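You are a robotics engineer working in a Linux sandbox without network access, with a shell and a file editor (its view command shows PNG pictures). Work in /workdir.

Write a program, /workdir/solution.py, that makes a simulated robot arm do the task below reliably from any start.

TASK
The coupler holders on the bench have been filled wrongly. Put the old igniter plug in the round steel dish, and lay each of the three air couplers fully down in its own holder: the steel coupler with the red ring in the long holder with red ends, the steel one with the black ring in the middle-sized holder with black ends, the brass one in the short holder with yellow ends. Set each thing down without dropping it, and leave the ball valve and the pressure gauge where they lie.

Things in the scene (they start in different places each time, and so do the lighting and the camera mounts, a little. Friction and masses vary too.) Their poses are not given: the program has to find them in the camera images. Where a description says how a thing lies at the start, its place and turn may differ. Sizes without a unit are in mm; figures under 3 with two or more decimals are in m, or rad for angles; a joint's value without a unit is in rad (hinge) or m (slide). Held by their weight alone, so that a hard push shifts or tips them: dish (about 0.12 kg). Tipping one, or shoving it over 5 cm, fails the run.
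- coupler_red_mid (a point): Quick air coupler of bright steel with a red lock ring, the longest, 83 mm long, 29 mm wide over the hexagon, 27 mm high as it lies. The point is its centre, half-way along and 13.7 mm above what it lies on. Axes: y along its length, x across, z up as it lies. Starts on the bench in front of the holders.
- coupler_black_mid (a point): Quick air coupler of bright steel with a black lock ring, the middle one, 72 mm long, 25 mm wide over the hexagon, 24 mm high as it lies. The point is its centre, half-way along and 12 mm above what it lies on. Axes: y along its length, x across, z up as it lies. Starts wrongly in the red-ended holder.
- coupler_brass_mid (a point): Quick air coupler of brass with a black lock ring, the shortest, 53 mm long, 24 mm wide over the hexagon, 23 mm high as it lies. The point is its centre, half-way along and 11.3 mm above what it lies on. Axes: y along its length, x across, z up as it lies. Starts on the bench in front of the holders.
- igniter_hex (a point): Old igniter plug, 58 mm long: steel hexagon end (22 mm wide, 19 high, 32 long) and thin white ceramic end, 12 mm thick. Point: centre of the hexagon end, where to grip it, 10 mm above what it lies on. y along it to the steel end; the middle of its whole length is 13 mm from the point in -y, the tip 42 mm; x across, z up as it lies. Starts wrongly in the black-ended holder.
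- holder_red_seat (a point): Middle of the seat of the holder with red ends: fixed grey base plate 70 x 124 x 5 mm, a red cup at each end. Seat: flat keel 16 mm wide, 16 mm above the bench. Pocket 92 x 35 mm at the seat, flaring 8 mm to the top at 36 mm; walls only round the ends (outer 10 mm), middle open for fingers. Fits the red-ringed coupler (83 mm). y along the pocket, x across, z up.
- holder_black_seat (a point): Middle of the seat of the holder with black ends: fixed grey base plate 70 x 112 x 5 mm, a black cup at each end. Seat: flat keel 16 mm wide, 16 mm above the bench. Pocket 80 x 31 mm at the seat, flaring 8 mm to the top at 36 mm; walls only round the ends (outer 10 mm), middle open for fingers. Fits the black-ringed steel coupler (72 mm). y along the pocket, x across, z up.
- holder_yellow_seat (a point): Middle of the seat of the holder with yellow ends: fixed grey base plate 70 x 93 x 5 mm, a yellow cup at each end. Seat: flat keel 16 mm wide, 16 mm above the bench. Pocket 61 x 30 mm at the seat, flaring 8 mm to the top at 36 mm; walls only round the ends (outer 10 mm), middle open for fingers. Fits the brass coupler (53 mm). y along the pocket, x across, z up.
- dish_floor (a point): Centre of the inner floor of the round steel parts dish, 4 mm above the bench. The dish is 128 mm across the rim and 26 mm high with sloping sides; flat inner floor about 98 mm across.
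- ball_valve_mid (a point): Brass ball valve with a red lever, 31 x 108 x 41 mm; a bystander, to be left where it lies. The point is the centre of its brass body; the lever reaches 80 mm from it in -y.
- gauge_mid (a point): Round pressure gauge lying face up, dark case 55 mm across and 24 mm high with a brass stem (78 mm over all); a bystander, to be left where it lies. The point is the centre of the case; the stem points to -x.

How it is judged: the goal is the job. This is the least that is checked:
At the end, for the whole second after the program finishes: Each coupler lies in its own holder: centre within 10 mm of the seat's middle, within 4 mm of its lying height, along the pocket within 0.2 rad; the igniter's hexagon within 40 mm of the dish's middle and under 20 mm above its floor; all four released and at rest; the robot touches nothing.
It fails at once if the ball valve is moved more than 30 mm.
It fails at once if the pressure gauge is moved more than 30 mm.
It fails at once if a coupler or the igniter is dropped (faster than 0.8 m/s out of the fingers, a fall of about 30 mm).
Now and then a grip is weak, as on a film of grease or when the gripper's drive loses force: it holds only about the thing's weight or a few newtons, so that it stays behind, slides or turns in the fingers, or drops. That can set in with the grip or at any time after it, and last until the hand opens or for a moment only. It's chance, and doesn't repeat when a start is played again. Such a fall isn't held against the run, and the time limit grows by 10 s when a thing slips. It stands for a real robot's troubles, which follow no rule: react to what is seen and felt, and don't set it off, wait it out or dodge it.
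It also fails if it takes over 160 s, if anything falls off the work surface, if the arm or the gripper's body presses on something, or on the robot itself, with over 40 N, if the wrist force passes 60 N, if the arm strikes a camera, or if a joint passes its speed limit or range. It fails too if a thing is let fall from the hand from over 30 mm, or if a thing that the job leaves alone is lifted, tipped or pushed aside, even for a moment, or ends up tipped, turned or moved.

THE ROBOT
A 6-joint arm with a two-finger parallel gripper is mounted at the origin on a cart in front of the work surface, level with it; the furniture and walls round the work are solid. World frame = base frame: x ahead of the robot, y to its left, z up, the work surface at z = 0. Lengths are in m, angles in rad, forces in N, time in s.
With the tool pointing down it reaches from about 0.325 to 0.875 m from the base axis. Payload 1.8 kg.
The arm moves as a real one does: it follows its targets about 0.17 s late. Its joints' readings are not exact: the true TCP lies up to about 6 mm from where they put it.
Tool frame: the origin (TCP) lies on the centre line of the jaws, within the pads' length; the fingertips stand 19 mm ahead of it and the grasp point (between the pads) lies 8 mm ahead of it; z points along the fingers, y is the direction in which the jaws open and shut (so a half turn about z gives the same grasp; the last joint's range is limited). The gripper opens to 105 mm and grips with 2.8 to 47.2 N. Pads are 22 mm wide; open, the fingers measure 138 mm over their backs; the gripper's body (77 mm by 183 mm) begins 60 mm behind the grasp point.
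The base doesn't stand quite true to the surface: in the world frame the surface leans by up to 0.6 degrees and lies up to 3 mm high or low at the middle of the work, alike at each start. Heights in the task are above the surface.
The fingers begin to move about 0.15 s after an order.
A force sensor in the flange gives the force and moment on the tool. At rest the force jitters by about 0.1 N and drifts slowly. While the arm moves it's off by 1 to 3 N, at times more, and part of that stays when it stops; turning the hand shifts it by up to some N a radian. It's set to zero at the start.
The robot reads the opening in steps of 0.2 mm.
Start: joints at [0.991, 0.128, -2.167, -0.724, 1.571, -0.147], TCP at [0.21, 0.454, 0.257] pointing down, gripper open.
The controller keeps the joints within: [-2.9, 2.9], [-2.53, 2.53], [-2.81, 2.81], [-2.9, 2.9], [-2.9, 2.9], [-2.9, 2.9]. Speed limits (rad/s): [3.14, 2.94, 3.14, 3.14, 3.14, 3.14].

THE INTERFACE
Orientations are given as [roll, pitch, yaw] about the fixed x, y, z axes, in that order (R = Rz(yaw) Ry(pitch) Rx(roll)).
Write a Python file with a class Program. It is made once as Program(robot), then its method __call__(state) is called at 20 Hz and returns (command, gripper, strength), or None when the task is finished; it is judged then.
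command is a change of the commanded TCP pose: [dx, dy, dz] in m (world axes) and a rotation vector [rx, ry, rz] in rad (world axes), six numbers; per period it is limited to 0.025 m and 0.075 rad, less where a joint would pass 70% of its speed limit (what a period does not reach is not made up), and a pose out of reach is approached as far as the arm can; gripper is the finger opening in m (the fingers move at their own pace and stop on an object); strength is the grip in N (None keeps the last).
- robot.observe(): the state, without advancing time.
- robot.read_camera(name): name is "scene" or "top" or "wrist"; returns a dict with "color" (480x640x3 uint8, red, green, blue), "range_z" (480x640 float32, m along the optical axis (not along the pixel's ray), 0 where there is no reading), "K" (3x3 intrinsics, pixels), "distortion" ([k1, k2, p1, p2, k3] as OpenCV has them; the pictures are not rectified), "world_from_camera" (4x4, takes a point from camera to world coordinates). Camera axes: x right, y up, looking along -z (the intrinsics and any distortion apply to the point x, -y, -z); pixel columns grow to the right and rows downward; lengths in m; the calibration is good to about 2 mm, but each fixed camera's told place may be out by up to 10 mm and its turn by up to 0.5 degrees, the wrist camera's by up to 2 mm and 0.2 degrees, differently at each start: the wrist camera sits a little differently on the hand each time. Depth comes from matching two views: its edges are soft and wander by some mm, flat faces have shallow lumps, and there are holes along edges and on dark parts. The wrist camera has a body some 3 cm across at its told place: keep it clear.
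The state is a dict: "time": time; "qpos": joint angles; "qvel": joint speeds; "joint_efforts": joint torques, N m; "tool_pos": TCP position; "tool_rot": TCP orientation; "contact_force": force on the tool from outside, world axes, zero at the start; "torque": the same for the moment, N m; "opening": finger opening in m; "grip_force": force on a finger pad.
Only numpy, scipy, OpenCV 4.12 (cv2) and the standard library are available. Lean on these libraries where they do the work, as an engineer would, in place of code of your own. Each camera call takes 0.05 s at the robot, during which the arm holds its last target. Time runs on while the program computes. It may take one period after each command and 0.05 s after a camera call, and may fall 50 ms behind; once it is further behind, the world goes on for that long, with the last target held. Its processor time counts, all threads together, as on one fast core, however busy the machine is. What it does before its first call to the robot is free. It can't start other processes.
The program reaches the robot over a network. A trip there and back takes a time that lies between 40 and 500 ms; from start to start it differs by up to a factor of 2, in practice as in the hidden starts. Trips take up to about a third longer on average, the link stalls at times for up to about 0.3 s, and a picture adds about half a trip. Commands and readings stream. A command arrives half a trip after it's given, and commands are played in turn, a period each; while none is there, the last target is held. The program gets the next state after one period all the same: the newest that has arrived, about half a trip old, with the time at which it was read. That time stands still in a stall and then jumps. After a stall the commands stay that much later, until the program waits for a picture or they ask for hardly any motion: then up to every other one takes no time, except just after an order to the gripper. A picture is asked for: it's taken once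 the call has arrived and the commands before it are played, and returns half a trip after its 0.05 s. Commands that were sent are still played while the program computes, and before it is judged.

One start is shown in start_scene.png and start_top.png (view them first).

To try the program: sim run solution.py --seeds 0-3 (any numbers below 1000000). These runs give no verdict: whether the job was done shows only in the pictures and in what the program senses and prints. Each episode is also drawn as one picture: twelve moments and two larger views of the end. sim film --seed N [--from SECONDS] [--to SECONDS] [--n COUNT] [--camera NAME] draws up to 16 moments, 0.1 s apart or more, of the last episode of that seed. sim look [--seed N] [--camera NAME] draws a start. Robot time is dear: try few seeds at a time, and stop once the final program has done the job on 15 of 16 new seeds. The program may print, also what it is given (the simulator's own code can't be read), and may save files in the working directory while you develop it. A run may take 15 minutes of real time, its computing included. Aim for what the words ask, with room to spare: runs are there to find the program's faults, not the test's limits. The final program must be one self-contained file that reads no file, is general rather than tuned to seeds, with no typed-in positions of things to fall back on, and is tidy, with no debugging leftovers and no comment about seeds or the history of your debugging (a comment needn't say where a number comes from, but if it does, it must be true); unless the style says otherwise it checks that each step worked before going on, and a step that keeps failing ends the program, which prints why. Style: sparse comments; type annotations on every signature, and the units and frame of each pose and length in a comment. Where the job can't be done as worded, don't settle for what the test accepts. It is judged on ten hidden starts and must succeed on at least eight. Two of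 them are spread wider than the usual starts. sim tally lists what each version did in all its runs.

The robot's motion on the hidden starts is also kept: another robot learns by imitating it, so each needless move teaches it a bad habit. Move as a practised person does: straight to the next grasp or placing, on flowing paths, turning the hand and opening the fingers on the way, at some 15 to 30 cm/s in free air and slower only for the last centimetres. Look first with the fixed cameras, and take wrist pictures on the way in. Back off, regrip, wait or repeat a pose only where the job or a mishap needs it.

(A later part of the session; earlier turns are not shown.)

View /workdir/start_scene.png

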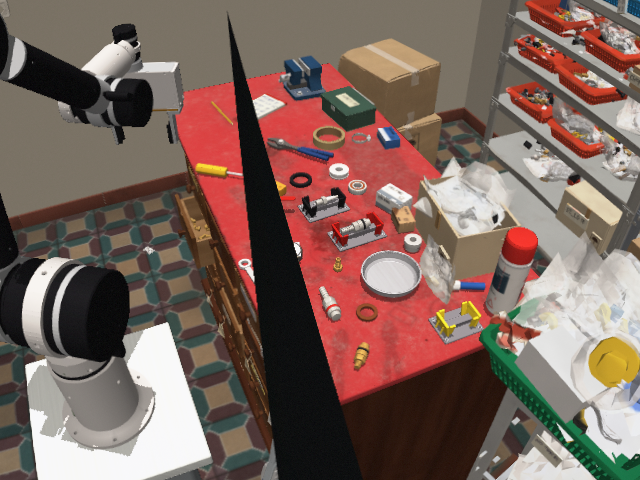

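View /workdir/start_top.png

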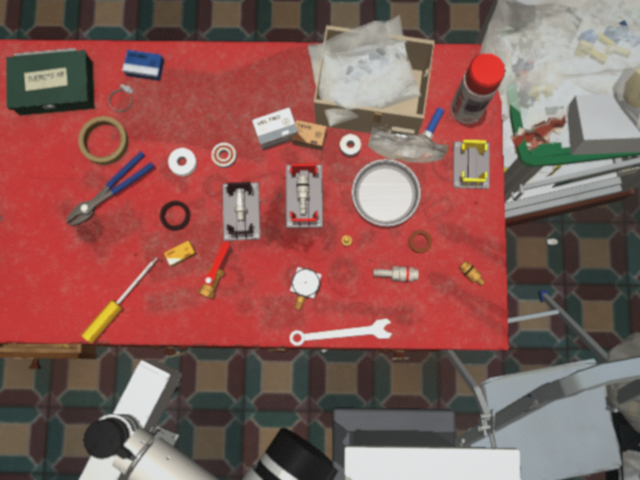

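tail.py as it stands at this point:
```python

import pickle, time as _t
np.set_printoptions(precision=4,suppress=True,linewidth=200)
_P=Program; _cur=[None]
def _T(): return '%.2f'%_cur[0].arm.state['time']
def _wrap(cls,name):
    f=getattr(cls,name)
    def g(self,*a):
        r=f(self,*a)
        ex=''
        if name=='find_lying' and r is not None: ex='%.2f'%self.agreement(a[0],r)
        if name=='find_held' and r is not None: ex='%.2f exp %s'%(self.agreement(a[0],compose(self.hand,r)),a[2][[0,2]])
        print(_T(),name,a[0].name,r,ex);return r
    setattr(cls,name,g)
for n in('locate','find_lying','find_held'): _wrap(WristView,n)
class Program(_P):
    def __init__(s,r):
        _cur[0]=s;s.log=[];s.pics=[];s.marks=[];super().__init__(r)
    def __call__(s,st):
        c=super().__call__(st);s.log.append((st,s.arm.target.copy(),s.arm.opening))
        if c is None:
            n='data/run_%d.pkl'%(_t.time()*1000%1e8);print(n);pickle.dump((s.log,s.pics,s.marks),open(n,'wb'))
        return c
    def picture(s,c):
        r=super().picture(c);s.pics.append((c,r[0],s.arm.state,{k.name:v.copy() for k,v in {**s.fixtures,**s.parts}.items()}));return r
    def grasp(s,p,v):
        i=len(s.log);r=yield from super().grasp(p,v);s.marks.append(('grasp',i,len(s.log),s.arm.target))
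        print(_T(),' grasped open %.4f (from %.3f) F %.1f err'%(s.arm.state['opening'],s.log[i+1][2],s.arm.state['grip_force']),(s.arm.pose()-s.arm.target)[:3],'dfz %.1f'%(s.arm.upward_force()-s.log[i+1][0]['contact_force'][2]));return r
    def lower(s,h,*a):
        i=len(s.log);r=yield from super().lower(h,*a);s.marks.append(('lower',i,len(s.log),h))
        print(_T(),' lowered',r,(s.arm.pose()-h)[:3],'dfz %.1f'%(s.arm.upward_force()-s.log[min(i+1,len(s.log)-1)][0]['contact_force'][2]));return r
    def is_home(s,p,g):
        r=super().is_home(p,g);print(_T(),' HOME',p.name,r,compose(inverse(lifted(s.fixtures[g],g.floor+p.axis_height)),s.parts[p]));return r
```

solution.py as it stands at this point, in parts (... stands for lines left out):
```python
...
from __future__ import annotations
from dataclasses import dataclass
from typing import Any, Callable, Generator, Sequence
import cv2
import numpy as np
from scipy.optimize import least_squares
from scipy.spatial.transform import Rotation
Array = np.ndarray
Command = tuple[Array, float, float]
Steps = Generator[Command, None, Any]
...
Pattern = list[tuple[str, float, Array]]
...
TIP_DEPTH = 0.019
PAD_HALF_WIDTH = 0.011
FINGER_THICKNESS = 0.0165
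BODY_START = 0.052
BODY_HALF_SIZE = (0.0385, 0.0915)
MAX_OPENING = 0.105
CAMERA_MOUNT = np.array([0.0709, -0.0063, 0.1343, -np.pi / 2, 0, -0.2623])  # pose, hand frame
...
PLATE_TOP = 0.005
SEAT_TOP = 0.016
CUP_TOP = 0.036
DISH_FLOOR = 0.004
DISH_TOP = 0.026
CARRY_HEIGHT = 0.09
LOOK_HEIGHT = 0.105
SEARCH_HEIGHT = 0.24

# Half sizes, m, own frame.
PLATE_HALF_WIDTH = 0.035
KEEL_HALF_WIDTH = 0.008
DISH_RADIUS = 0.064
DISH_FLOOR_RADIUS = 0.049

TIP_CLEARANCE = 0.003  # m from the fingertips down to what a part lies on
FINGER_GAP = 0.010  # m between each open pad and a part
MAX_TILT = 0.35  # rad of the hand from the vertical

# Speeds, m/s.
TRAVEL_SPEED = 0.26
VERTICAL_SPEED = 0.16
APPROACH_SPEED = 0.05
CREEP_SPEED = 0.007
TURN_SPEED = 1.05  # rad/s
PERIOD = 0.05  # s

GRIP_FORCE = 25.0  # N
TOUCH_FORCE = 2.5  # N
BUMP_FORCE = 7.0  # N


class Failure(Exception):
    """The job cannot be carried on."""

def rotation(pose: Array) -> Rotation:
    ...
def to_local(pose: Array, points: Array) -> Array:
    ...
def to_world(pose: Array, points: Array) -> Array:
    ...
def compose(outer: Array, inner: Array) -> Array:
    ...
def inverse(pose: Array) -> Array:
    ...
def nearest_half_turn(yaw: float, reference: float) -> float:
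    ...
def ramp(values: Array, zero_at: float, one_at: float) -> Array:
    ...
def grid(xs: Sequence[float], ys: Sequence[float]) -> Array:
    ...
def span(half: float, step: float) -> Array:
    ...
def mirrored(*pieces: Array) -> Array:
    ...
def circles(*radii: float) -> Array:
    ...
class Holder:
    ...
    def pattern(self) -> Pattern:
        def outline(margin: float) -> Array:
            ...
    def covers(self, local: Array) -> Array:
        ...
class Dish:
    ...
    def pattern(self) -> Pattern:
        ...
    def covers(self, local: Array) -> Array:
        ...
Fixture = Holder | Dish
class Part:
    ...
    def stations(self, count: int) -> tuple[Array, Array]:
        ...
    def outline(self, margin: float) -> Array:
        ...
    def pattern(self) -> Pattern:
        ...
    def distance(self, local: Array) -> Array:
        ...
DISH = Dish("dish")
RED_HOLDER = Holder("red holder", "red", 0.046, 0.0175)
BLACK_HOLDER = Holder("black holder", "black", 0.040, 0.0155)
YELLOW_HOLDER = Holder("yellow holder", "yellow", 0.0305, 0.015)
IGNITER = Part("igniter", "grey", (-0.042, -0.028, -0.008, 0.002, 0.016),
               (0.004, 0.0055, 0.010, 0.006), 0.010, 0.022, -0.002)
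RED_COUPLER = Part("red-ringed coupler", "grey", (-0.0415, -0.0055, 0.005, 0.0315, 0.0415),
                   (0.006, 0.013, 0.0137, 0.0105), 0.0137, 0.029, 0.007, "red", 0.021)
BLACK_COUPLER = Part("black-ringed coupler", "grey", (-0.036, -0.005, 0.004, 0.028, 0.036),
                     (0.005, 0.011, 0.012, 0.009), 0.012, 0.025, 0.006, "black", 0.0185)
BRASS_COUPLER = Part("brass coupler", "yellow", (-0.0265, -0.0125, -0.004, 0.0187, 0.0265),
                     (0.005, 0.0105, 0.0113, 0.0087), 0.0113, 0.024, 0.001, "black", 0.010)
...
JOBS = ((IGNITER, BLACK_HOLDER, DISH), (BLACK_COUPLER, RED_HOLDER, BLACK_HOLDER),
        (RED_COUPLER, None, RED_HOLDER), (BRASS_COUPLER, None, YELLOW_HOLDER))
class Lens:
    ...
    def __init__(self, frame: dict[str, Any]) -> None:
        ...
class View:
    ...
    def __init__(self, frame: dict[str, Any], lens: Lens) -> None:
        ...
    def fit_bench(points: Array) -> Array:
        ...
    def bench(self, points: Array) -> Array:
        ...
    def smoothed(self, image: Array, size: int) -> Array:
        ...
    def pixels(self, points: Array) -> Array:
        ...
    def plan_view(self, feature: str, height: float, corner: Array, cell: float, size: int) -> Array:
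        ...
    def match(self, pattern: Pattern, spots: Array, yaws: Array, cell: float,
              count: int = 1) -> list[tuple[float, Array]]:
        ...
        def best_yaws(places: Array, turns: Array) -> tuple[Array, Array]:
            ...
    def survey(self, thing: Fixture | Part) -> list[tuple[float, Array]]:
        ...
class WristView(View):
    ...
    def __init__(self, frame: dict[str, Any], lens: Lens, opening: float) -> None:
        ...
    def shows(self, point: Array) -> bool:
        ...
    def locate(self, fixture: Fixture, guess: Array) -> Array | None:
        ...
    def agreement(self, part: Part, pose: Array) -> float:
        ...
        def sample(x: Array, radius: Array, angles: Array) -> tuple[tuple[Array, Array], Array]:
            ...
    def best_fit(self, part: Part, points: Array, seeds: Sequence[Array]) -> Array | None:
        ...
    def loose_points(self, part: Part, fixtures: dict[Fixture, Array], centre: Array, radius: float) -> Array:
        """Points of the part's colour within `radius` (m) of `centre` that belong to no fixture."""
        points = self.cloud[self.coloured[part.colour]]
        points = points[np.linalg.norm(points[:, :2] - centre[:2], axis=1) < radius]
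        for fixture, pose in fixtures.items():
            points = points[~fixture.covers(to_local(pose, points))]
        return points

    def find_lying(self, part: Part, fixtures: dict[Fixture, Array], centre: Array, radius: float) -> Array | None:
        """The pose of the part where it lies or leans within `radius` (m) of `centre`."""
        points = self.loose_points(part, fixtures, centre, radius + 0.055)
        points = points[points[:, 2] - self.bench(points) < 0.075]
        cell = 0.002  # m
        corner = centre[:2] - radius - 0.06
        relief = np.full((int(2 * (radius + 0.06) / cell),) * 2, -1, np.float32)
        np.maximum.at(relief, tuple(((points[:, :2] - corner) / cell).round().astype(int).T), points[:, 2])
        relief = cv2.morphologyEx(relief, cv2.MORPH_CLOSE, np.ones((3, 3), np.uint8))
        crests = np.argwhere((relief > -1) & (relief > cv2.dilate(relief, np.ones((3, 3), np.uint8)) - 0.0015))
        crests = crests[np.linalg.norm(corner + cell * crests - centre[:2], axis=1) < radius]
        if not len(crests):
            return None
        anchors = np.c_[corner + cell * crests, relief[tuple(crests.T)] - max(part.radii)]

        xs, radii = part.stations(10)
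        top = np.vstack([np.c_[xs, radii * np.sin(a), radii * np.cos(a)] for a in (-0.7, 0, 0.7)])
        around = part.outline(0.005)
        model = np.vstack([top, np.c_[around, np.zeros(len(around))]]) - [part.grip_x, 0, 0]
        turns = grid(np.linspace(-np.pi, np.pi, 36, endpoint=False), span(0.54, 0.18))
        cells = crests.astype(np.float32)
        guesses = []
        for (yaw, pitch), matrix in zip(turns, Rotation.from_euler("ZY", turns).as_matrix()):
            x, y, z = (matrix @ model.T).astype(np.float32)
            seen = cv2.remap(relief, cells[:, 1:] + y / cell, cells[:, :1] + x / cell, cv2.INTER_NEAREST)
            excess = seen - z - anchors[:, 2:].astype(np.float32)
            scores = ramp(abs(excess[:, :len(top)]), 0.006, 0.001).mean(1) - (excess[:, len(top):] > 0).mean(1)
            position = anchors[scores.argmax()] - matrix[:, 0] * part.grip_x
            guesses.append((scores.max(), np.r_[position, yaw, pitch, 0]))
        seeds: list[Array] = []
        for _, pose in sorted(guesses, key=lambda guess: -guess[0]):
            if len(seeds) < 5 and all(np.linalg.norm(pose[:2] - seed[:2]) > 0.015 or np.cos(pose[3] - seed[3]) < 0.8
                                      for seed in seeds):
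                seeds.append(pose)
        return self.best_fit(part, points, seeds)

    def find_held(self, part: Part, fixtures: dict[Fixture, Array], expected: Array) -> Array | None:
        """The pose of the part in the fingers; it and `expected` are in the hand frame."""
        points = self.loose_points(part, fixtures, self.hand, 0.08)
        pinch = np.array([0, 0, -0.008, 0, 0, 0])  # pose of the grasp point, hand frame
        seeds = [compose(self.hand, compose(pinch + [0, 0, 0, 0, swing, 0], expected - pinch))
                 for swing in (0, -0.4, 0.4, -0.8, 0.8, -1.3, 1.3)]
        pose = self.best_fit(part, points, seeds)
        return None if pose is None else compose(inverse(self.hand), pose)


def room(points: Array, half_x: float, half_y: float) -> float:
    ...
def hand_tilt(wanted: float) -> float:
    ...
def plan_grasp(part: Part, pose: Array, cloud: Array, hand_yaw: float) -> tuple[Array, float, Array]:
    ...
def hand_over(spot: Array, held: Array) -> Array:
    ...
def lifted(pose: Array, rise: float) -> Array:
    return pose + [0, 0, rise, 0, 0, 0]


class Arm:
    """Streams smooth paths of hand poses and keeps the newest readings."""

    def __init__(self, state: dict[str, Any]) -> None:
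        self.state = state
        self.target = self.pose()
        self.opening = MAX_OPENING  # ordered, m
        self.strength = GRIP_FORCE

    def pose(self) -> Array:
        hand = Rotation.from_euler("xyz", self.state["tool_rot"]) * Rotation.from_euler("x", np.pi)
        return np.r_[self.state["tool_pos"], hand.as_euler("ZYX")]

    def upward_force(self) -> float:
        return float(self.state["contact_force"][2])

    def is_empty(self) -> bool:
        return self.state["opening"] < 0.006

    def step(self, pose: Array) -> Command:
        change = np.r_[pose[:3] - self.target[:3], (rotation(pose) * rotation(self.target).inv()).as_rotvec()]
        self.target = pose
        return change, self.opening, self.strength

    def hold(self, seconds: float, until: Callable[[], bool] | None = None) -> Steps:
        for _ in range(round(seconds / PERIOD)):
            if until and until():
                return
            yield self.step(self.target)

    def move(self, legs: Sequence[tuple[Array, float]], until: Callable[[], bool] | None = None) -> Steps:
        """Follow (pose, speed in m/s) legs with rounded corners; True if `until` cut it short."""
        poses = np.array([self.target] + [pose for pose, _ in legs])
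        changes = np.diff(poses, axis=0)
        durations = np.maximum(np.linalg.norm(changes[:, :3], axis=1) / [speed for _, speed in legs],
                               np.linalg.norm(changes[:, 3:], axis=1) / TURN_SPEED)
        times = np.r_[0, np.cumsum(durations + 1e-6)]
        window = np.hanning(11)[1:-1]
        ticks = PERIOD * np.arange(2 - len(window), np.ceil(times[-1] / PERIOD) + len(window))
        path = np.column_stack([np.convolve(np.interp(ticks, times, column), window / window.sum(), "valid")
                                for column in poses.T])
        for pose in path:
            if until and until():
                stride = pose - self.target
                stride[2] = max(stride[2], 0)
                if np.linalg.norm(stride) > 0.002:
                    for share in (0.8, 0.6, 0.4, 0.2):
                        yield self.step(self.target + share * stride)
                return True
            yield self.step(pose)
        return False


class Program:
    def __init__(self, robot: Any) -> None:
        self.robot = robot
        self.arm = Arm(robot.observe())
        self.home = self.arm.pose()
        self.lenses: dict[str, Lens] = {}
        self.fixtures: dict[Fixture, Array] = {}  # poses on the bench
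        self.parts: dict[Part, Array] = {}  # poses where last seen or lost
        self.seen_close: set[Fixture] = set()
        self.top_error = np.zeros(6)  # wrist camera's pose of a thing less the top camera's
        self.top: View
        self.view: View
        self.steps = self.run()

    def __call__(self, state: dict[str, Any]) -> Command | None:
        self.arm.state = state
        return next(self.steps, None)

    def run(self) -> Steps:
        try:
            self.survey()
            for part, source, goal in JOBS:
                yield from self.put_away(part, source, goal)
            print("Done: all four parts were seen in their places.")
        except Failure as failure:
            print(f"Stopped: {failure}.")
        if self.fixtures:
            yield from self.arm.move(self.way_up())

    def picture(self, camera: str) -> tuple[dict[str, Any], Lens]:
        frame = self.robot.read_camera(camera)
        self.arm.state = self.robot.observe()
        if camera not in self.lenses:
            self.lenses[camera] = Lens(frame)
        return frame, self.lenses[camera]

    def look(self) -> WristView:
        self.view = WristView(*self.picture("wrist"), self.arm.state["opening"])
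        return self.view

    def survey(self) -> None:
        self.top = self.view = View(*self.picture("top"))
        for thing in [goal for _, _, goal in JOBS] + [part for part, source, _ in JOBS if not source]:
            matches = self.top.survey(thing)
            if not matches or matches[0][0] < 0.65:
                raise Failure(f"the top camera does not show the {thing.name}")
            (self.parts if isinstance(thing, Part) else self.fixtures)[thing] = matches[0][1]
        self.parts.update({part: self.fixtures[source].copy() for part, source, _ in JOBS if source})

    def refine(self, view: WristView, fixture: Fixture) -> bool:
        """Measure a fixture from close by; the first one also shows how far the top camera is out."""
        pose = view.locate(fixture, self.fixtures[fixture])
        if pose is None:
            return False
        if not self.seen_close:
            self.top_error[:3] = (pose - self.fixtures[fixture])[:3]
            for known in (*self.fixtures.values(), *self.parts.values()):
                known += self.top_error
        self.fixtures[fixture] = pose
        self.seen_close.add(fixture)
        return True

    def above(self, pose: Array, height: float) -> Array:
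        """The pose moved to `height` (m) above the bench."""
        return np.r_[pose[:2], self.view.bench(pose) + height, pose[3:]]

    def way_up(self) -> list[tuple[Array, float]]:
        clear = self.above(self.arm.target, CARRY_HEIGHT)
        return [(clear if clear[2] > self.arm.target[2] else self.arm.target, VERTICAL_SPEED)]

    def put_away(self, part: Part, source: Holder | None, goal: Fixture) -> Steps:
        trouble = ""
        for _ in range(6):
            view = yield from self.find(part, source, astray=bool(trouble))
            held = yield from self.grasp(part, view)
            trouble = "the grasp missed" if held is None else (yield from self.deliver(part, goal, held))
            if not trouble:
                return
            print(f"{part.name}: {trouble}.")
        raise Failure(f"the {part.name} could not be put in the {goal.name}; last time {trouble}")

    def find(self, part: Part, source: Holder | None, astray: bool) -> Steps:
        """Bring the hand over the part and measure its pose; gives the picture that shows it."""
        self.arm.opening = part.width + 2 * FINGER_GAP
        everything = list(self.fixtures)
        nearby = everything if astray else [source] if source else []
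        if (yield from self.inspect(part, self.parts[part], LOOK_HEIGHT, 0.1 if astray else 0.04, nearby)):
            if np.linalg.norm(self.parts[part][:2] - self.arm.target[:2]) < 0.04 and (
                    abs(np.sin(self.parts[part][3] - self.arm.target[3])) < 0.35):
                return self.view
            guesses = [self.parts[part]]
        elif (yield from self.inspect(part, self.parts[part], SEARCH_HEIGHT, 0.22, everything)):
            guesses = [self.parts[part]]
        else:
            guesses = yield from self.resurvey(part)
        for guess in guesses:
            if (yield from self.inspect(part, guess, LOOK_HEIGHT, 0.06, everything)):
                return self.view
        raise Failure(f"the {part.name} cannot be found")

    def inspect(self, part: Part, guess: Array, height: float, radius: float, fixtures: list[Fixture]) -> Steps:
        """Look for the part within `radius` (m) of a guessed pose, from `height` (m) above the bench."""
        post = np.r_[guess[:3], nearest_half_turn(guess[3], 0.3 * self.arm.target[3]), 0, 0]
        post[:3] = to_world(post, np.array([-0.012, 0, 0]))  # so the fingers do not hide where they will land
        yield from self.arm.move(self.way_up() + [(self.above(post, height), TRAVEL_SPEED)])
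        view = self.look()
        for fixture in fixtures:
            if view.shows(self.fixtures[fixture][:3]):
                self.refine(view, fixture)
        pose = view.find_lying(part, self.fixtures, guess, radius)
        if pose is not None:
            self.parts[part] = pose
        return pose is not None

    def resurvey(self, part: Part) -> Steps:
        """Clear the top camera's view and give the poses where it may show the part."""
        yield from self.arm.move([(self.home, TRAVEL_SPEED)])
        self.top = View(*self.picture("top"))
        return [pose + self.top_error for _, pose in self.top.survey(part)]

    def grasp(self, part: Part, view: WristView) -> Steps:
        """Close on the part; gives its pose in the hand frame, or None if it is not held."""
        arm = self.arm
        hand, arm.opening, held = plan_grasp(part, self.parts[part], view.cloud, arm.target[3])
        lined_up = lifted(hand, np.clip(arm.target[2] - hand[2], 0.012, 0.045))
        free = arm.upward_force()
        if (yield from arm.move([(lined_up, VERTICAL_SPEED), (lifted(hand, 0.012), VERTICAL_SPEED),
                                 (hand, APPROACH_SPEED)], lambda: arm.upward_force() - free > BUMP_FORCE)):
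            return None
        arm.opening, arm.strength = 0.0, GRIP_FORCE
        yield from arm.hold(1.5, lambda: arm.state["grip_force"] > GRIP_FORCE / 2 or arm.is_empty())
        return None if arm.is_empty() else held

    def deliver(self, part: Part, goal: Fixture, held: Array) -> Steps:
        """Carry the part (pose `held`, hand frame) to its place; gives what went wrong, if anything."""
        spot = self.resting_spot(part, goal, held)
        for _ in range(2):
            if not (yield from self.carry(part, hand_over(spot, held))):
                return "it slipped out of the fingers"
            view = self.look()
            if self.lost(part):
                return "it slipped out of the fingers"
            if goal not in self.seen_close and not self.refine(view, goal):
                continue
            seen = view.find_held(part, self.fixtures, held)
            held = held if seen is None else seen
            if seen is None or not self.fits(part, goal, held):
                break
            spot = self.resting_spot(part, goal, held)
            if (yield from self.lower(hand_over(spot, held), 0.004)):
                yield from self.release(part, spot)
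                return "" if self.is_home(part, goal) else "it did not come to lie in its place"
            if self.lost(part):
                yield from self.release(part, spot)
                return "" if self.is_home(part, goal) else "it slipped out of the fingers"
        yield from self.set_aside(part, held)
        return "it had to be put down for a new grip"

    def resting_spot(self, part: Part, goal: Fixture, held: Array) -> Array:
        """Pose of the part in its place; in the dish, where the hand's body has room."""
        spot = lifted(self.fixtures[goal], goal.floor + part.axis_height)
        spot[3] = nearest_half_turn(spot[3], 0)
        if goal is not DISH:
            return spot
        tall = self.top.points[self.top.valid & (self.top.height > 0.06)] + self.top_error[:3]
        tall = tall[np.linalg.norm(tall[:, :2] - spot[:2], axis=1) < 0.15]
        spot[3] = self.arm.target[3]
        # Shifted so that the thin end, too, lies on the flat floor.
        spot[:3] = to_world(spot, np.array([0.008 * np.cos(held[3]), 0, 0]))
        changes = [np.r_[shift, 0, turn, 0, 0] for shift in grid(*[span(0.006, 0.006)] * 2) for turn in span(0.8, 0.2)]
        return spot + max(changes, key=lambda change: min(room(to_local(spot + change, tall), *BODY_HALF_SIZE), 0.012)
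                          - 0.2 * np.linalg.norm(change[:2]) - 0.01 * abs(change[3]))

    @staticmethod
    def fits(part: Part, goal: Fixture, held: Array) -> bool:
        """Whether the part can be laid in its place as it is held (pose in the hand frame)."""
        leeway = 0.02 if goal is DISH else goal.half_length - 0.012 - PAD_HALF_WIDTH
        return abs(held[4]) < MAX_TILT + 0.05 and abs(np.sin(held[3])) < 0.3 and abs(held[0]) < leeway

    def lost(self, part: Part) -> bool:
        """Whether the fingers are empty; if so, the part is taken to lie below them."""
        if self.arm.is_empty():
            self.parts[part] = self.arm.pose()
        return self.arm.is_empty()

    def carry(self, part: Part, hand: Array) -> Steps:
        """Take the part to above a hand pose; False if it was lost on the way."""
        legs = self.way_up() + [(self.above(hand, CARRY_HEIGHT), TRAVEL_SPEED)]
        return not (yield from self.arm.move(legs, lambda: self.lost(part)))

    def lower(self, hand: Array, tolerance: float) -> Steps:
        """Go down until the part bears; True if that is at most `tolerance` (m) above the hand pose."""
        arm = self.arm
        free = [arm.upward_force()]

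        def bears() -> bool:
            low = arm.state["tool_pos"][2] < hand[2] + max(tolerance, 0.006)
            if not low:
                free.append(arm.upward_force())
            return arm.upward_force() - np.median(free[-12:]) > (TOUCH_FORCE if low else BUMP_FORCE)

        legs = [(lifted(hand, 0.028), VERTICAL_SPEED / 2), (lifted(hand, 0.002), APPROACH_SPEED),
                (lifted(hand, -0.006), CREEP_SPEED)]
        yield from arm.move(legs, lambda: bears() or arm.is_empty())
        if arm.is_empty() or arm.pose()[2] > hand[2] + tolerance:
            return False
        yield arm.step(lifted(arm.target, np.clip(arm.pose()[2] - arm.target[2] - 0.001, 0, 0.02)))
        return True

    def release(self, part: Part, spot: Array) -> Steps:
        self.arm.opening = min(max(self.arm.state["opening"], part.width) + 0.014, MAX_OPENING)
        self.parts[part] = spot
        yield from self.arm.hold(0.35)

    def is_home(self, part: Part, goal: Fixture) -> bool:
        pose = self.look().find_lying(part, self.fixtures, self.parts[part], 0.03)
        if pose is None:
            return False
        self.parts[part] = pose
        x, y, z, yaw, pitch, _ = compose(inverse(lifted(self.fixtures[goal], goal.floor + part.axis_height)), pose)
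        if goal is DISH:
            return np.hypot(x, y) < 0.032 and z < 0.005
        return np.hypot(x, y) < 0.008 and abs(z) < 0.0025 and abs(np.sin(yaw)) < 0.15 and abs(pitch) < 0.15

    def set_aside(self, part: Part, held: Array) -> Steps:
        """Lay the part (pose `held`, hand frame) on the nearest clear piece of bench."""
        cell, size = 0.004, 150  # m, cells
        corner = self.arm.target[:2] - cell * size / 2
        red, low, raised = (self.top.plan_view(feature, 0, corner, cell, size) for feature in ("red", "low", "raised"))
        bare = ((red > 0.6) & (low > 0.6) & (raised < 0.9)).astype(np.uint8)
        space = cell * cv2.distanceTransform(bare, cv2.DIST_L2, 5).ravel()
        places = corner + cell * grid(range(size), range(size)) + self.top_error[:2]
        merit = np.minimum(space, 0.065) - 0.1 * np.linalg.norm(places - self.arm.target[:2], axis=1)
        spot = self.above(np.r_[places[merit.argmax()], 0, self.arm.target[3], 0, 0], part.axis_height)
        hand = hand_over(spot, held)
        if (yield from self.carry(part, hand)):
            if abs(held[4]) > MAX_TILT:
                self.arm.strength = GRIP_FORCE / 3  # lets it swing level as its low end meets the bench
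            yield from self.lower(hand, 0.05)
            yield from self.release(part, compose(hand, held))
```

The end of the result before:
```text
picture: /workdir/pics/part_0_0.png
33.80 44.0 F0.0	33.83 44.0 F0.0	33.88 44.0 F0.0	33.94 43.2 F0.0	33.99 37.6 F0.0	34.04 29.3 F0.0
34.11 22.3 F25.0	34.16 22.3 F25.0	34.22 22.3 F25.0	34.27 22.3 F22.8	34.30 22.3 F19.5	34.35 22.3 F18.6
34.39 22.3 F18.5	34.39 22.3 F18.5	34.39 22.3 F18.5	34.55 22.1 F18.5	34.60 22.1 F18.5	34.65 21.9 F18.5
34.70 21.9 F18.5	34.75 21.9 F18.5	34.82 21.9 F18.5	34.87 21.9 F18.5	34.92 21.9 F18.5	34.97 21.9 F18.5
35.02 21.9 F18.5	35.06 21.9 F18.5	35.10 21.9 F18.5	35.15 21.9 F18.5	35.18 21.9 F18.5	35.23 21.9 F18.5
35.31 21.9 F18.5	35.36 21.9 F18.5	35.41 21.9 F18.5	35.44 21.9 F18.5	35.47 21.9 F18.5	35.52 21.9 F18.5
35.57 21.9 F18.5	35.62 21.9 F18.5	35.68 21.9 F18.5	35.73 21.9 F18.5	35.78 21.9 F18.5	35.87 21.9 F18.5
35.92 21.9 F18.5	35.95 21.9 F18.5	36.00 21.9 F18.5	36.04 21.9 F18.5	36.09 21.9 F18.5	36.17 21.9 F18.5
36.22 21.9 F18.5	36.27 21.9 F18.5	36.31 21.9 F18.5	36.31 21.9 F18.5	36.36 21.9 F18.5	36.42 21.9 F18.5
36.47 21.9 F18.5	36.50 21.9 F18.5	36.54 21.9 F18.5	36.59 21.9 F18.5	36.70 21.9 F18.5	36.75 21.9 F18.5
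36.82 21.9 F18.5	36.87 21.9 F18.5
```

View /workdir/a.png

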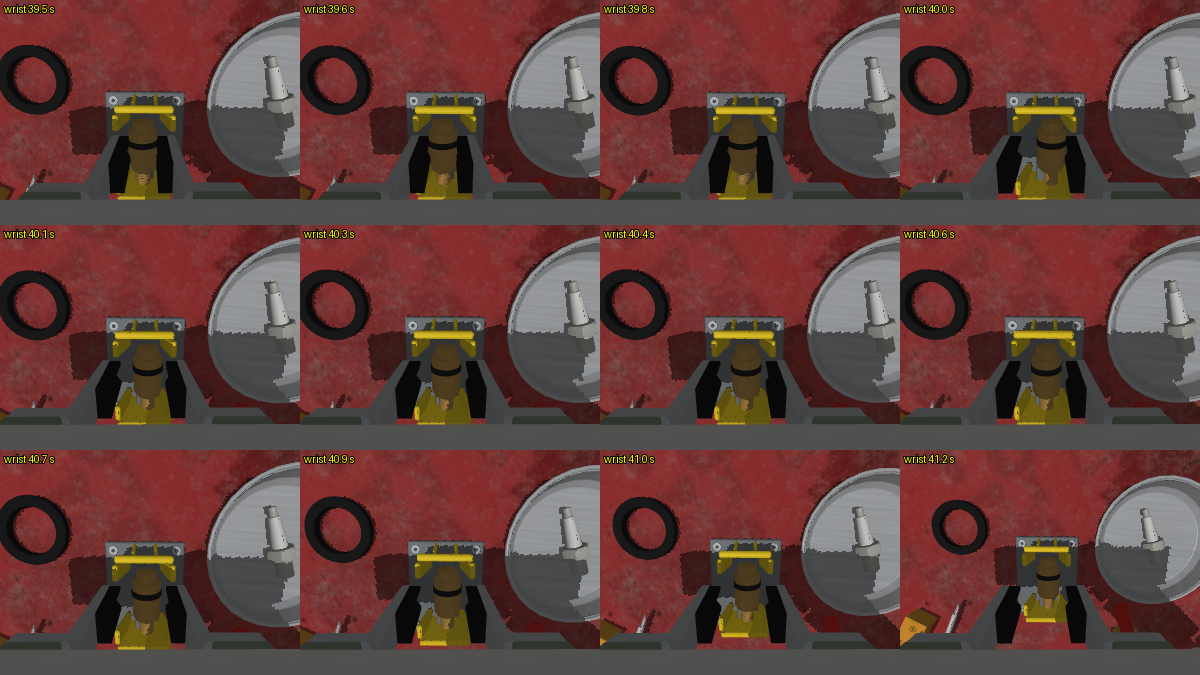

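```bash
cd /workdir; python3 - <<'E'
s=open('solution.py').read()
def rep(a,b):
    global s
    assert s.count(a)==1,(s.count(a),a)
    s=s.replace(a,b)
def between(a,b,new):
    global s
    i=s.index(a);j=s.index(b,i);s=s[:i]+new+s[j:]
rep("TIP_CLEARANCE = 0.003 ","TIP_CLEARANCE = 0.0025 ")
rep("APPROACH_SPEED = 0.05\nCREEP_SPEED = 0.007","APPROACH_SPEED = 0.045\nCREEP_SPEED = 0.004")
rep("TOUCH_FORCE = 2.5","TOUCH_FORCE = 1.8")
rep('''    def find_lying(self, part: Part, fixtures: dict[Fixture, Array], centre: Array, radius: float) -> Array | None:
        """The pose of the part where it lies or leans within `radius` (m) of `centre`."""
''','''    def find_lying(self, part: Part, fixtures: dict[Fixture, Array], parts: dict[Part, Array],
                   radius: float) -> Array | None:
        """The pose of the part where it lies or leans, within `radius` (m) of its entry in `parts`."""
        centre = parts[part]
''')
rep('''        if not len(crests):''','''        for other, pose in parts.items():
            if other is not part and other.colour == part.colour:
                crests = crests[np.linalg.norm(corner + cell * crests - pose[:2], axis=1) > 0.018]
        if not len(crests):''')
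rep("view.find_lying(part, self.fixtures, guess, radius)","view.find_lying(part, self.fixtures, self.parts, radius)")
rep('''        self.strength = GRIP_FORCE

''','''        self.strength = GRIP_FORCE
        self.rest_error = np.zeros(6)  # read pose less the target, at rest

''')
between("    def move(self, legs","        poses = np.array",'''    def recoil(self, rise: float) -> Steps:
        """Take back a descent at once, to `rise` (m) above the height last read."""
        height = self.pose()[2] - self.rest_error[2] + rise
        while self.target[2] < height - 1e-6:
            yield self.step(lifted(self.target, min(height - self.target[2], 0.012)))

    def move(self, legs: Sequence[tuple[Array, float]], until: Callable[[], bool] | None = None,
             opening: float | None = None) -> Steps:
        """Follow (pose, speed in m/s) legs with rounded corners; True if `until` cut it short.

        The fingers go to `opening` (m) once the hand is under way.
        """
''')
rep('''        for pose in path:
''','''        for tick, pose in enumerate(path, 1):
            if opening is not None and tick == len(window):
                self.opening = opening
''')
rep('''            for part, source, goal in JOBS:
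                yield from self.put_away(part, source, goal)
''','''            while job := next((job for job in JOBS if job[0] not in self.finished), None):
                yield from self.put_away(*job)
                self.finished.add(job[0])
''')
rep('''        self.seen_close: set''','''        self.finished: set[Part] = set()
        self.seen_close: set''')
rep('''            held = yield from self.grasp(part, view)
''','''            if self.is_home(part, goal):
                return
            held = yield from self.grasp(part, view)
''')
between("        self.arm.opening = part.width + 2 * FINGER_GAP","        view = self.look()\n        for fixture",'''        everything = list(self.fixtures)
        nearby = everything if astray else [source] if source else []
        if (yield from self.inspect(part, LOOK_HEIGHT, 0.1 if astray else 0.04, nearby)):
            error = self.parts[part] - self.arm.target
            if np.linalg.norm(error[:2]) < 0.04 and abs(np.sin(error[3])) < 0.35:
                return self.view
            guesses = [self.parts[part]]
        elif (yield from self.inspect(part, SEARCH_HEIGHT, 0.22, everything)):
            guesses = [self.parts[part]]
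        else:
            guesses = yield from self.resurvey(part)
        for guess in guesses:
            self.parts[part] = guess
            if (yield from self.inspect(part, LOOK_HEIGHT, 0.06, everything)):
                return self.view
        raise Failure(f"the {part.name} cannot be found")

    def inspect(self, part: Part, height: float, radius: float, fixtures: list[Fixture]) -> Steps:
        """Look for the part within `radius` (m) of where it should be, from `height` (m) above the bench."""
        guess = self.parts[part]
        post = np.r_[guess[:3], nearest_half_turn(guess[3], 0.3 * self.arm.target[3]), 0, 0]
        post[:3] = to_world(post, np.array([-0.012, 0, 0]))  # so the fingers do not hide where they will land
        yield from self.arm.move(self.way_up() + [(self.above(post, height), TRAVEL_SPEED)],
                                 opening=part.width + 2 * FINGER_GAP)
''')
between('''            return None
        arm.opening, arm.strength = 0.0''',"    def resting_spot",'''            yield from arm.recoil(0.005)
            return None
        arm.opening, arm.strength = 0.0, GRIP_FORCE
        yield from arm.hold(1.5, lambda: arm.state["grip_force"] > 0.5 or arm.is_empty())
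        arm.rest_error[:3] = np.clip((arm.pose() - arm.target)[:3], -0.002, 0.002)
        return None if arm.is_empty() else held

    def deliver(self, part: Part, goal: Fixture, held: Array) -> Steps:
        """Carry the part (pose `held`, hand frame) to its place; gives what went wrong, if anything."""
        spot = self.resting_spot(part, goal, held)
        for _ in range(2):
            if not (yield from self.carry(part, hand_over(spot, held))):
                return "it slipped out of the fingers"
            view = self.look()
            if self.lost(part):
                return "it slipped out of the fingers"
            if goal not in self.seen_close and not self.refine(view, goal):
                continue
            seen = view.find_held(part, self.fixtures, held)
            held = held if seen is None else seen
            if seen is None or not self.fits(goal, held):
                break
            spot = self.resting_spot(part, goal, held)
            if (yield from self.lower(hand_over(spot, held), 0.004)):
                yield from self.release(part, spot)
                pose = self.look().find_lying(part, self.fixtures, self.parts, 0.03)
                if pose is None:
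                    return "it was not seen after the release"
                self.parts[part] = pose
                return "" if self.is_home(part, goal) else "it did not come to lie in its place"
        if not (yield from self.set_aside(part, held)):
            return "it slipped out of the fingers"
        return "it had to be put down for a new grip"

''')
rep("def fits(part: Part, goal","def fits(goal")
between("    def lost(self","    def set_aside",'''    def lost(self, part: Part) -> bool:
        """Whether the fingers are empty; if so, the part lies below them and may have hit another."""
        if not self.arm.is_empty():
            return False
        self.parts[part] = self.arm.pose()
        self.finished = {other for other in self.finished
                         if np.linalg.norm((self.parts[other] - self.parts[part])[:2]) > 0.05}
        return True

    def carry(self, part: Part, hand: Array) -> Steps:
        """Take the part to above a hand pose; False if it was lost on the way."""
        arm = self.arm
        onward = [(self.above(hand, CARRY_HEIGHT), TRAVEL_SPEED)]
        lift = self.way_up()

        def left_behind() -> bool:
            return arm.state["grip_force"] < GRIP_FORCE / 5 and arm.pose()[2] < lift[0][0][2] - 0.02 < arm.target[2]

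        if (yield from arm.move(lift + onward, lambda: arm.is_empty() or left_behind())) and not arm.is_empty():
            yield from arm.move(self.way_up(), arm.is_empty)
            yield from arm.move(onward, arm.is_empty)
        return not self.lost(part)

    def lower(self, hand: Array, tolerance: float) -> Steps:
        """Go down until the part bears; True if that is at most `tolerance` (m) above the hand pose."""
        arm = self.arm
        start = arm.state
        free = [arm.upward_force()]

        def height() -> float:
            return arm.state["tool_pos"][2] - hand[2]

        def bears() -> bool:
            if height() > max(tolerance, 0.006):
                free.append(arm.upward_force())
            return arm.upward_force() - np.median(free[-12:]) > (TOUCH_FORCE if height() < 0.003 else BUMP_FORCE)

        def falls() -> bool:
            # Lower down, a part that slips lands while it is still between the pads.
            return height() > 0.015 and (arm.state["grip_force"] < 0.4 * start["grip_force"]
                                         or arm.state["opening"] < start["opening"] - 0.004)

        aim = hand - arm.rest_error
        legs = [(lifted(aim, 0.026), 0.6 * VERTICAL_SPEED if tolerance < 0.02 else APPROACH_SPEED),
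                (lifted(aim, 0.0007), APPROACH_SPEED), (lifted(aim, -0.005), CREEP_SPEED)]
        yield from arm.move(legs, lambda: bears() or falls() or arm.is_empty())
        landed = height() <= tolerance and not falls() and not arm.is_empty()
        yield from arm.recoil(0.0005 if landed else 0.01)
        return landed

    def release(self, part: Part, spot: Array) -> Steps:
        self.arm.opening = min(max(self.arm.state["opening"], part.width) + 0.01, MAX_OPENING)
        self.parts[part] = spot
        yield from self.arm.hold(0.4)

    def is_home(self, part: Part, goal: Fixture) -> bool:
        seat = lifted(self.fixtures[goal], goal.floor + part.axis_height)
        x, y, z, yaw, pitch, _ = compose(inverse(seat), self.parts[part])
        if goal is DISH:
            return np.hypot(x, y) < 0.032 and z < 0.005
        return np.hypot(x, y) < 0.008 and abs(z) < 0.003 and abs(np.sin(yaw)) < 0.15 and abs(pitch) < 0.15

''')
rep('''on the nearest clear piece of bench."""
''','''on the nearest clear piece of bench; False if it is lost."""
        if self.lost(part):
            return False
''')
s=s[:s.index("        if (yield from self.carry(part, hand)):")]+'''        for _ in range(3):
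            if not (yield from self.carry(part, hand)):
                return False
            if abs(held[4]) > MAX_TILT:
                self.arm.strength = GRIP_FORCE / 2  # lets it swing level as its low end meets the bench
            if (yield from self.lower(hand, 0.04)):
                yield from self.release(part, compose(hand, held))
                return True
        raise Failure(f"the {part.name} cannot be put down")
'''
rep("arm.pose()[2] < lift[0][0][2] - 0.02 < arm.target[2]","arm.pose()[2] < start + 0.02 < arm.target[2]")
rep("        lift = self.way_up()\n","        start = arm.target[2]\n")
rep("""        if (yield from arm.move(lift + onward, lambda: arm.is_empty() or left_behind())) and not arm.is_empty():
""","""        if (yield from arm.move(self.way_up() + onward, lambda: arm.is_empty() or left_behind())):
""")
open('solution.py','w').write(s)
t=open('tail.py').read()
t=t.replace("        print(_T(),name","        if name=='locate' and r is not None: ex='%.2f moved %s'%(self.match(a[0].pattern(),r[None,:2],r[3:4],.001)[0][0],(r-a[1])[[0,1,3]])\n        print(_T(),name")
open('tail.py','w').write(t)
E
cat solution.py tail.py > dev.py; sim run dev.py --seeds 2,3,16,17 | tee o.txt
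```

```text
seed 2: ran (38.47 s, 0.77 s of it while the program computed)
  peaks (forces smoothed over 0.04 s; joint_speed as a share of its limit): {'wrist_N': 11.08, 'joint_speed': 0.4}
  printed:
    3.26 locate black holder [ 0.6006  0.3347 -0.0078 -0.217   0.      0.    ] 0.90 moved [-0.0116 -0.0019  0.01  ]
    3.26 find_lying igniter [ 0.5948  0.3372  0.018   2.9337 -0.0464  0.    ] 0.93
    3.26  HOME igniter False [-0.0194  0.3994  0.0136  2.8712 -0.0464  0.    ]
    5.04  grasped open 0.0203 (from 0.042) F 25.0 err [-0.0005 -0.0002  0.0006] dfz 0.8
    7.79 locate dish [ 0.642  -0.0573 -0.0086  0.17    0.      0.    ] 0.83 moved [0.0029 0.0029 0.1075]
    7.79 find_held igniter [-0.0017 -0.0004 -0.0119 -3.1346 -0.0361 -0.0015] 0.91 exp [-0.002  -0.0114]
    9.86  lowered True [ 0.0012  0.0007 -0.0001] dfz 1.9
    10.68 find_lying igniter [ 0.6362 -0.0553  0.0055  2.9422 -0.0477  0.    ] 0.91
    10.68  HOME igniter True [-0.0054  0.003   0.0001  2.7722 -0.0477  0.    ]
    12.72 locate red holder [ 0.5454  0.1188 -0.0072 -0.1945  0.      0.    ] 0.89 moved [0.0004 0.0015 0.0125]
    12.72 find_lying black-ringed coupler [ 0.5494  0.1197  0.0199 -0.1911 -0.0121  0.    ] 0.95
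    12.72  HOME black-ringed coupler False [-0.0037 -0.221  -0.0002  0.0259 -0.0121  0.    ]
    14.53  grasped open 0.0231 (from 0.045) F 25.0 err [0.0005 0.0006 0.0015] dfz 0.8
    16.62 find_held black-ringed coupler [-0.0073 -0.0003 -0.0109 -0.0012 -0.0098 -0.0045] 0.94 exp [-0.006  -0.0096]
    18.62  lowered True [ 0.0001  0.0007 -0.0007] dfz 4.5
    19.53 find_lying black-ringed coupler [ 0.602   0.3357  0.0196 -0.2121 -0.0096  0.    ] 0.95
    19.53  HOME black-ringed coupler True [ 0.0012  0.0013 -0.0006  0.005  -0.0096  0.    ]
    21.19 find_lying red-ringed coupler [ 0.565   0.25    0.0059 -0.657   0.019   0.    ] 0.93
    21.19  HOME red-ringed coupler False [-0.0061  0.1325 -0.0166 -0.4625  0.019   0.    ]
    22.98  grasped open 0.0267 (from 0.049) F 25.0 err [0.0006 0.0003 0.0015] dfz 1.7
    24.79 find_held red-ringed coupler [-0.0073 -0.0005 -0.0089 -0.0015  0.02    0.0014] 0.88 exp [-0.007  -0.0077]
    26.61  lowered True [ 0.0002  0.     -0.0002] dfz 4.3
    27.56 find_lying red-ringed coupler [ 0.5467  0.119   0.0223 -0.1986  0.0184  0.    ] 0.88
    27.56  HOME red-ringed coupler True [ 0.0013  0.0004 -0.0002 -0.0041  0.0184 -0.    ]
    29.66 find_lying brass coupler [ 0.4631  0.3243  0.004  -2.9107 -0.069   0.    ] 0.97
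    29.66  HOME brass coupler False [ 0.0246 -0.1082 -0.0161 -2.7312 -0.069   0.    ]
    31.50  grasped open 0.0223 (from 0.044) F 26.2 err [0.0002 0.0006 0.001 ] dfz 0.2
    33.26 locate yellow holder [ 0.458   0.4337 -0.0067 -0.1695  0.      0.    ] 0.75 moved [-0.0002 -0.0015  0.01  ]
    33.26 find_held brass coupler [ 0.0011 -0.0003 -0.0111  3.1379 -0.0664  0.0077] 0.96 exp [ 0.001  -0.0103]
    35.26  lowered True [-0.0003  0.0008 -0.0007] dfz 2.9
    36.17 find_lying brass coupler [ 0.4586  0.4351  0.0199  2.9645 -0.0665  0.    ] 0.97
    36.17  HOME brass coupler True [ 0.0003  0.0015 -0.0007  3.1341 -0.0665  0.    ]
    Done: all four parts were seen in their places.
    data/run_17811473.pkl
seed 3: ran (40.29 s, 0.92 s of it while the program computed)
  peaks (forces smoothed over 0.04 s; joint_speed as a share of its limit): {'wrist_N': 12.6, 'joint_speed': 0.39}
  printed:
    3.23 locate black holder [ 0.5538  0.2998 -0.0066 -0.167   0.      0.    ] 0.88 moved [-0.0031  0.0097  0.0025]
    3.23 find_lying igniter [ 0.5519  0.2998  0.0192  2.9827 -0.0397  0.    ] 0.93
    3.23  HOME igniter False [-0.0686  0.3541  0.0112  2.9102 -0.0397  0.    ]
    5.09  grasped open 0.0203 (from 0.042) F 25.0 err [0.0007 0.0004 0.0016] dfz 1.8
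    7.72 locate dish [ 0.6501 -0.0488 -0.0079  0.0675  0.      0.    ] 0.81 moved [ 0.0042 -0.0004 -0.005 ]
    7.72 find_held igniter [-0.0027  0.0002 -0.0128  3.1313 -0.0371 -0.0015] 0.90 exp [-0.002  -0.0114]
    9.53  lowered True [-0.0001  0.0001  0.0001] dfz 2.7
    10.47 find_lying igniter [ 0.6436 -0.0482  0.0062  2.9856 -0.041   0.    ] 0.92
    10.47  HOME igniter True [-0.0064  0.001   0.0001  2.9181 -0.041   0.    ]
    12.63 locate red holder [ 0.6131  0.1672 -0.0071  0.0525  0.      0.    ] 0.90 moved [ 0.0015 -0.0002  0.015 ]
    12.63 find_lying black-ringed coupler [ 0.6153  0.1702  0.02    0.09   -0.0147  0.    ] 0.95
    12.63  HOME black-ringed coupler False [ 0.0822 -0.1175 -0.0014  0.257  -0.0147  0.    ]
    14.47  grasped open 0.0231 (from 0.045) F 25.0 err [0.0006 0.0004 0.0016] dfz 1.6
    16.41 find_held black-ringed coupler [-0.0073 -0.0002 -0.0108 -0.     -0.0105 -0.0009] 0.92 exp [-0.006  -0.0096]
    18.06  lowered True [-0.0005  0.0001 -0.0004] dfz 0.8
    18.94 find_lying black-ringed coupler [ 0.5544  0.3005  0.021  -0.1684 -0.0134  0.    ] 0.93
    18.94  HOME black-ringed coupler True [ 0.0004  0.0008 -0.0004 -0.0014 -0.0134 -0.    ]
    21.48 find_lying red-ringed coupler [0.4505 0.0666 0.0077 1.6018 0.0017 0.    ] 0.96
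    21.48  HOME red-ringed coupler False [-0.1677 -0.0919 -0.0149  1.5493  0.0017  0.    ]
    23.26  grasped open 0.0267 (from 0.049) F 25.0 err [0.0004 0.0003 0.0014] dfz 1.3
    26.04 find_held red-ringed coupler [ 0.0085 -0.0001 -0.009   3.1392 -0.0003 -0.0009] 0.95 exp [ 0.007  -0.0078]
    27.73  lowered True [-0.0009  0.0001 -0.0002] dfz 8.2
    28.64 find_lying red-ringed coupler [ 0.6127  0.1671  0.0225 -3.0954 -0.0019  0.    ] 0.93
    28.64  HOME red-ringed coupler True [-0.0004 -0.0001 -0.0001  3.1353 -0.0019  0.    ]
    30.86 find_lying brass coupler [ 0.4372  0.2722  0.005   1.031  -0.0488  0.    ] 0.94
    30.86  HOME brass coupler False [-0.0431 -0.1445 -0.0158  1.031  -0.0488  0.    ]
    32.59  grasped open 0.0223 (from 0.044) F 25.0 err [0.0004 0.0005 0.0014] dfz 0.6
    34.95 locate yellow holder [ 0.4822  0.4159 -0.006   0.02    0.      0.    ] 0.76 moved [ 0.0019 -0.0008  0.02  ]
    34.95 find_held brass coupler [-0.0016 -0.0001 -0.0112 -0.008  -0.0429 -0.0055] 0.88 exp [-0.001  -0.0102]
    36.88  lowered True [ 0.0004  0.0003 -0.0005] dfz 3.5
    37.92 find_lying brass coupler [ 0.4837  0.4167  0.0208  0.0196 -0.0367  0.    ] 0.89
    37.92  HOME brass coupler True [ 0.0015  0.0008 -0.0004 -0.0004 -0.0367  0.    ]
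    Done: all four parts were seen in their places.
    data/run_17809921.pkl
seed 16: ran (45.56 s, 0.96 s of it while the program computed)
  peaks (forces smoothed over 0.04 s; joint_speed as a share of its limit): {'wrist_N': 11.42, 'joint_speed': 0.45}
  printed:
    3.21 locate black holder [ 0.5537  0.3855 -0.0051  0.1795  0.      0.    ] 0.88 moved [0.007  0.0095 0.005 ]
    3.21 find_lying igniter [ 0.5469  0.3845  0.0205 -2.9606 -0.0446  0.    ] 0.95
    3.21  HOME igniter False [-0.0487  0.2864  0.0108 -3.0981 -0.0446  0.    ]
    5.04  grasped open 0.0205 (from 0.042) F 25.1 err [0.0006 0.0003 0.0014] dfz 0.9
    7.36 locate dish [ 0.6338  0.1068 -0.0058  0.155   0.      0.    ] 0.82 moved [-0.0006 -0.0006  0.0175]
    7.36 find_held igniter [-0.0041 -0.     -0.0127 -3.1323 -0.0473 -0.0006] 0.92 exp [-0.002  -0.0114]
    9.53  lowered True [ 0.0001  0.0002 -0.0004] dfz 1.9
    10.49 find_lying igniter [ 0.627   0.106   0.0078 -2.9726 -0.0396  0.    ] 0.93
    10.49  HOME igniter True [-0.0069  0.0003 -0.0004 -3.1276 -0.0396  0.    ]
    12.55 locate red holder [ 0.5158  0.2156 -0.0045 -0.075   0.      0.    ] 0.88 moved [-0.0036 -0.0006  0.    ]
    12.55 find_lying black-ringed coupler [ 0.5181  0.2173  0.0226 -0.0773 -0.0065  0.    ] 0.95
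    12.55  HOME black-ringed coupler False [-0.065  -0.1591 -0.0003 -0.2568 -0.0065  0.    ]
    14.37  grasped open 0.0231 (from 0.045) F 25.0 err [0.0005 0.0004 0.0014] dfz 2.8
    black-ringed coupler: it slipped out of the fingers.
    16.88 locate black holder [ 0.5513  0.3834 -0.0047  0.172   0.      0.    ] 0.76 moved [-0.0024 -0.0021 -0.0075]
    16.88 locate red holder [ 0.516   0.2156 -0.0046 -0.07    0.      0.    ] 0.84 moved [0.0002 0.     0.005 ]
    16.88 find_lying black-ringed coupler [ 0.5217  0.2181  0.0224 -0.0733 -0.0152  0.    ] 0.92
    16.88  HOME black-ringed coupler False [-0.0575 -0.1578 -0.0009 -0.2454 -0.0152 -0.    ]
    18.59  grasped open 0.0231 (from 0.045) F 25.0 err [0.0005 0.0003 0.0014] dfz 0.4
    20.55 find_held black-ringed coupler [-0.0068  0.0001 -0.0111  0.0114 -0.0125 -0.0024] 0.94 exp [-0.006  -0.0096]
    22.63  lowered True [ 0.0002  0.0006 -0.0015] dfz 3.0
    23.49 find_lying black-ringed coupler [ 0.5525  0.3846  0.0219  0.1777 -0.0138  0.    ] 0.93
    23.49  HOME black-ringed coupler True [ 0.0014  0.001  -0.0015  0.0057 -0.0138 -0.    ]
    26.45 find_lying red-ringed coupler [ 0.569  -0.0389  0.0077  0.8393  0.0146  0.    ] 0.93
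    26.45  HOME red-ringed coupler False [ 0.0707 -0.2502 -0.0174  0.9093  0.0146  0.    ]
    28.26  grasped open 0.0267 (from 0.049) F 25.0 err [0.0006 0.0003 0.0015] dfz 1.6
    30.65 find_held red-ringed coupler [-0.0082 -0.     -0.0093  0.0046  0.014  -0.0039] 0.88 exp [-0.007  -0.0077]
    32.60  lowered True [ 0.0003  0.0008 -0.0007] dfz 6.1
    33.46 find_lying red-ringed coupler [ 0.5172  0.2167  0.0245 -0.0628  0.0189  0.    ] 0.90
    33.46  HOME red-ringed coupler True [ 0.0012  0.0012 -0.0006  0.0072  0.0189  0.    ]
    35.48 find_lying brass coupler [ 0.4037  0.2896  0.007   0.728  -0.0363  0.    ] 0.94
    35.48  HOME brass coupler False [-0.2266  0.4039 -0.0167  0.6335 -0.0363 -0.    ]
    37.29  grasped open 0.0223 (from 0.044) F 25.0 err [0.0004 0.0005 0.0014] dfz 1.6
    40.53 locate yellow holder [ 0.6651 -0.09   -0.0066  0.102   0.      0.    ] 0.76 moved [-0.0023  0.0011  0.0075]
    40.53 find_held brass coupler [-0.0018  0.0002 -0.0118  0.0037 -0.0358  0.0013] 0.89 exp [-0.001  -0.0102]
    42.29  lowered True [-0.0008  0.0001 -0.0009] dfz 2.7
    43.19 find_lying brass coupler [ 0.665  -0.0901  0.0198  0.0978 -0.0389  0.    ] 0.91
    43.19  HOME brass coupler True [-0.0001 -0.0001 -0.0009 -0.0043 -0.0389 -0.    ]
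    Done: all four parts were seen in their places.
    data/run_17824841.pkl
seed 17: ran (38.28 s, 1.02 s of it while the program computed)
  peaks (forces smoothed over 0.04 s; joint_speed as a share of its limit): {'wrist_N': 9.41, 'joint_speed': 0.41}
  printed:
    3.36 locate black holder [ 0.6132  0.2181 -0.0058  0.0475  0.      0.    ] 0.91 moved [ 0.0088 -0.004  -0.005 ]
    3.36 find_lying igniter [ 0.6087  0.2173  0.02   -3.0746 -0.0377  0.    ] 0.93
    3.36  HOME igniter False [-0.0136  0.1288  0.0121 -3.0246 -0.0377  0.    ]
    5.06  grasped open 0.0207 (from 0.042) F 25.3 err [0.0005 0.0004 0.0014] dfz 0.6
    6.74 locate dish [ 0.6164  0.0876 -0.0059 -0.1725  0.      0.    ] 0.83 moved [ 0.0006 -0.0004 -0.1225]
    6.74 find_held igniter [-0.0023  0.0001 -0.0128 -3.1257 -0.0461 -0.0006] 0.91 exp [-0.002  -0.0114]
    8.47  lowered True [-0.0005 -0.0001 -0.0001] dfz 2.2
    9.28 find_lying igniter [ 0.6094  0.0871  0.008  -3.074  -0.0429  0.    ] 0.94
    9.28  HOME igniter True [-0.0068 -0.0017 -0.0001 -2.9015 -0.0429  0.    ]
    11.62 locate red holder [ 0.498   0.3419 -0.0048 -0.0475  0.      0.    ] 0.89 moved [-0.0007 -0.0027  0.0175]
    11.62 find_lying black-ringed coupler [ 0.5014  0.3425  0.0224 -0.0561 -0.0116  0.    ] 0.95
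    11.62  HOME black-ringed coupler False [-0.1058  0.1295  0.0002 -0.1036 -0.0116 -0.    ]
    13.39  grasped open 0.0231 (from 0.045) F 25.0 err [0.0005 0.0005 0.0014] dfz 2.3
    15.19 find_held black-ringed coupler [-0.0072  0.0002 -0.011   0.0076 -0.0142  0.0003] 0.91 exp [-0.006  -0.0096]
    17.09  lowered True [ 0.0004 -0.0001 -0.0009] dfz 3.2
    17.86 find_lying black-ringed coupler [ 0.6147  0.2181  0.0214  0.0571 -0.0137  0.    ] 0.94
    17.86  HOME black-ringed coupler True [ 0.0015 -0.0001 -0.0008  0.0096 -0.0137  0.    ]
    20.03 find_lying red-ringed coupler [ 0.3918  0.3336  0.0096 -0.9141  0.0173  0.    ] 0.94
    20.03  HOME red-ringed coupler False [-0.1057 -0.0133 -0.0154 -0.8666  0.0173  0.    ]
    21.78  grasped open 0.0269 (from 0.044) F 25.0 err [0.0003 0.0005 0.0015] dfz 1.9
    23.85 find_held red-ringed coupler [-0.0069  0.0003 -0.0092 -0.0166  0.0151 -0.003 ] 0.87 exp [-0.007  -0.0077]
    25.82  lowered True [ 0.0008  0.     -0.0005] dfz 4.7
    26.60 find_lying red-ringed coupler [ 0.4996  0.3422  0.0246 -0.0654  0.0193  0.    ] 0.89
    26.60  HOME red-ringed coupler True [ 0.0016  0.0004 -0.0004 -0.0179  0.0193  0.    ]
    29.00 find_lying brass coupler [ 0.4485  0.0543  0.0063 -1.3354 -0.047   0.    ] 0.94
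    29.00  HOME brass coupler False [-0.1548  0.1214 -0.0145 -1.3779 -0.047  -0.    ]
    30.75  grasped open 0.0223 (from 0.044) F 26.2 err [0.0002 0.0002 0.0015] dfz 1.3
    33.33 locate yellow holder [ 0.609  -0.0583 -0.0061  0.05    0.      0.    ] 0.76 moved [0.0006 0.0021 0.0075]
    33.33 find_held brass coupler [-0.0008  0.0001 -0.0117  0.0084 -0.0394  0.0045] 0.90 exp [-0.001  -0.0102]
    35.17  lowered True [ 0.0005 -0.0008 -0.0008] dfz 2.9
    35.90 find_lying brass coupler [ 0.6106 -0.0584  0.0204  0.0419 -0.0379  0.    ] 0.89
    35.90  HOME brass coupler True [ 0.0016 -0.0002 -0.0008 -0.0081 -0.0379  0.    ]
    Done: all four parts were seen in their places.
    data/run_17807691.pkl
seed 2 drawn, picture: /workdir/pics/film_25_2.png
seed 3 drawn, picture: /workdir/pics/film_25_3.png
seed 16 drawn, picture: /workdir/pics/film_25_16.png
seed 17 drawn, picture: /workdir/pics/film_25_17.png
4 run
```

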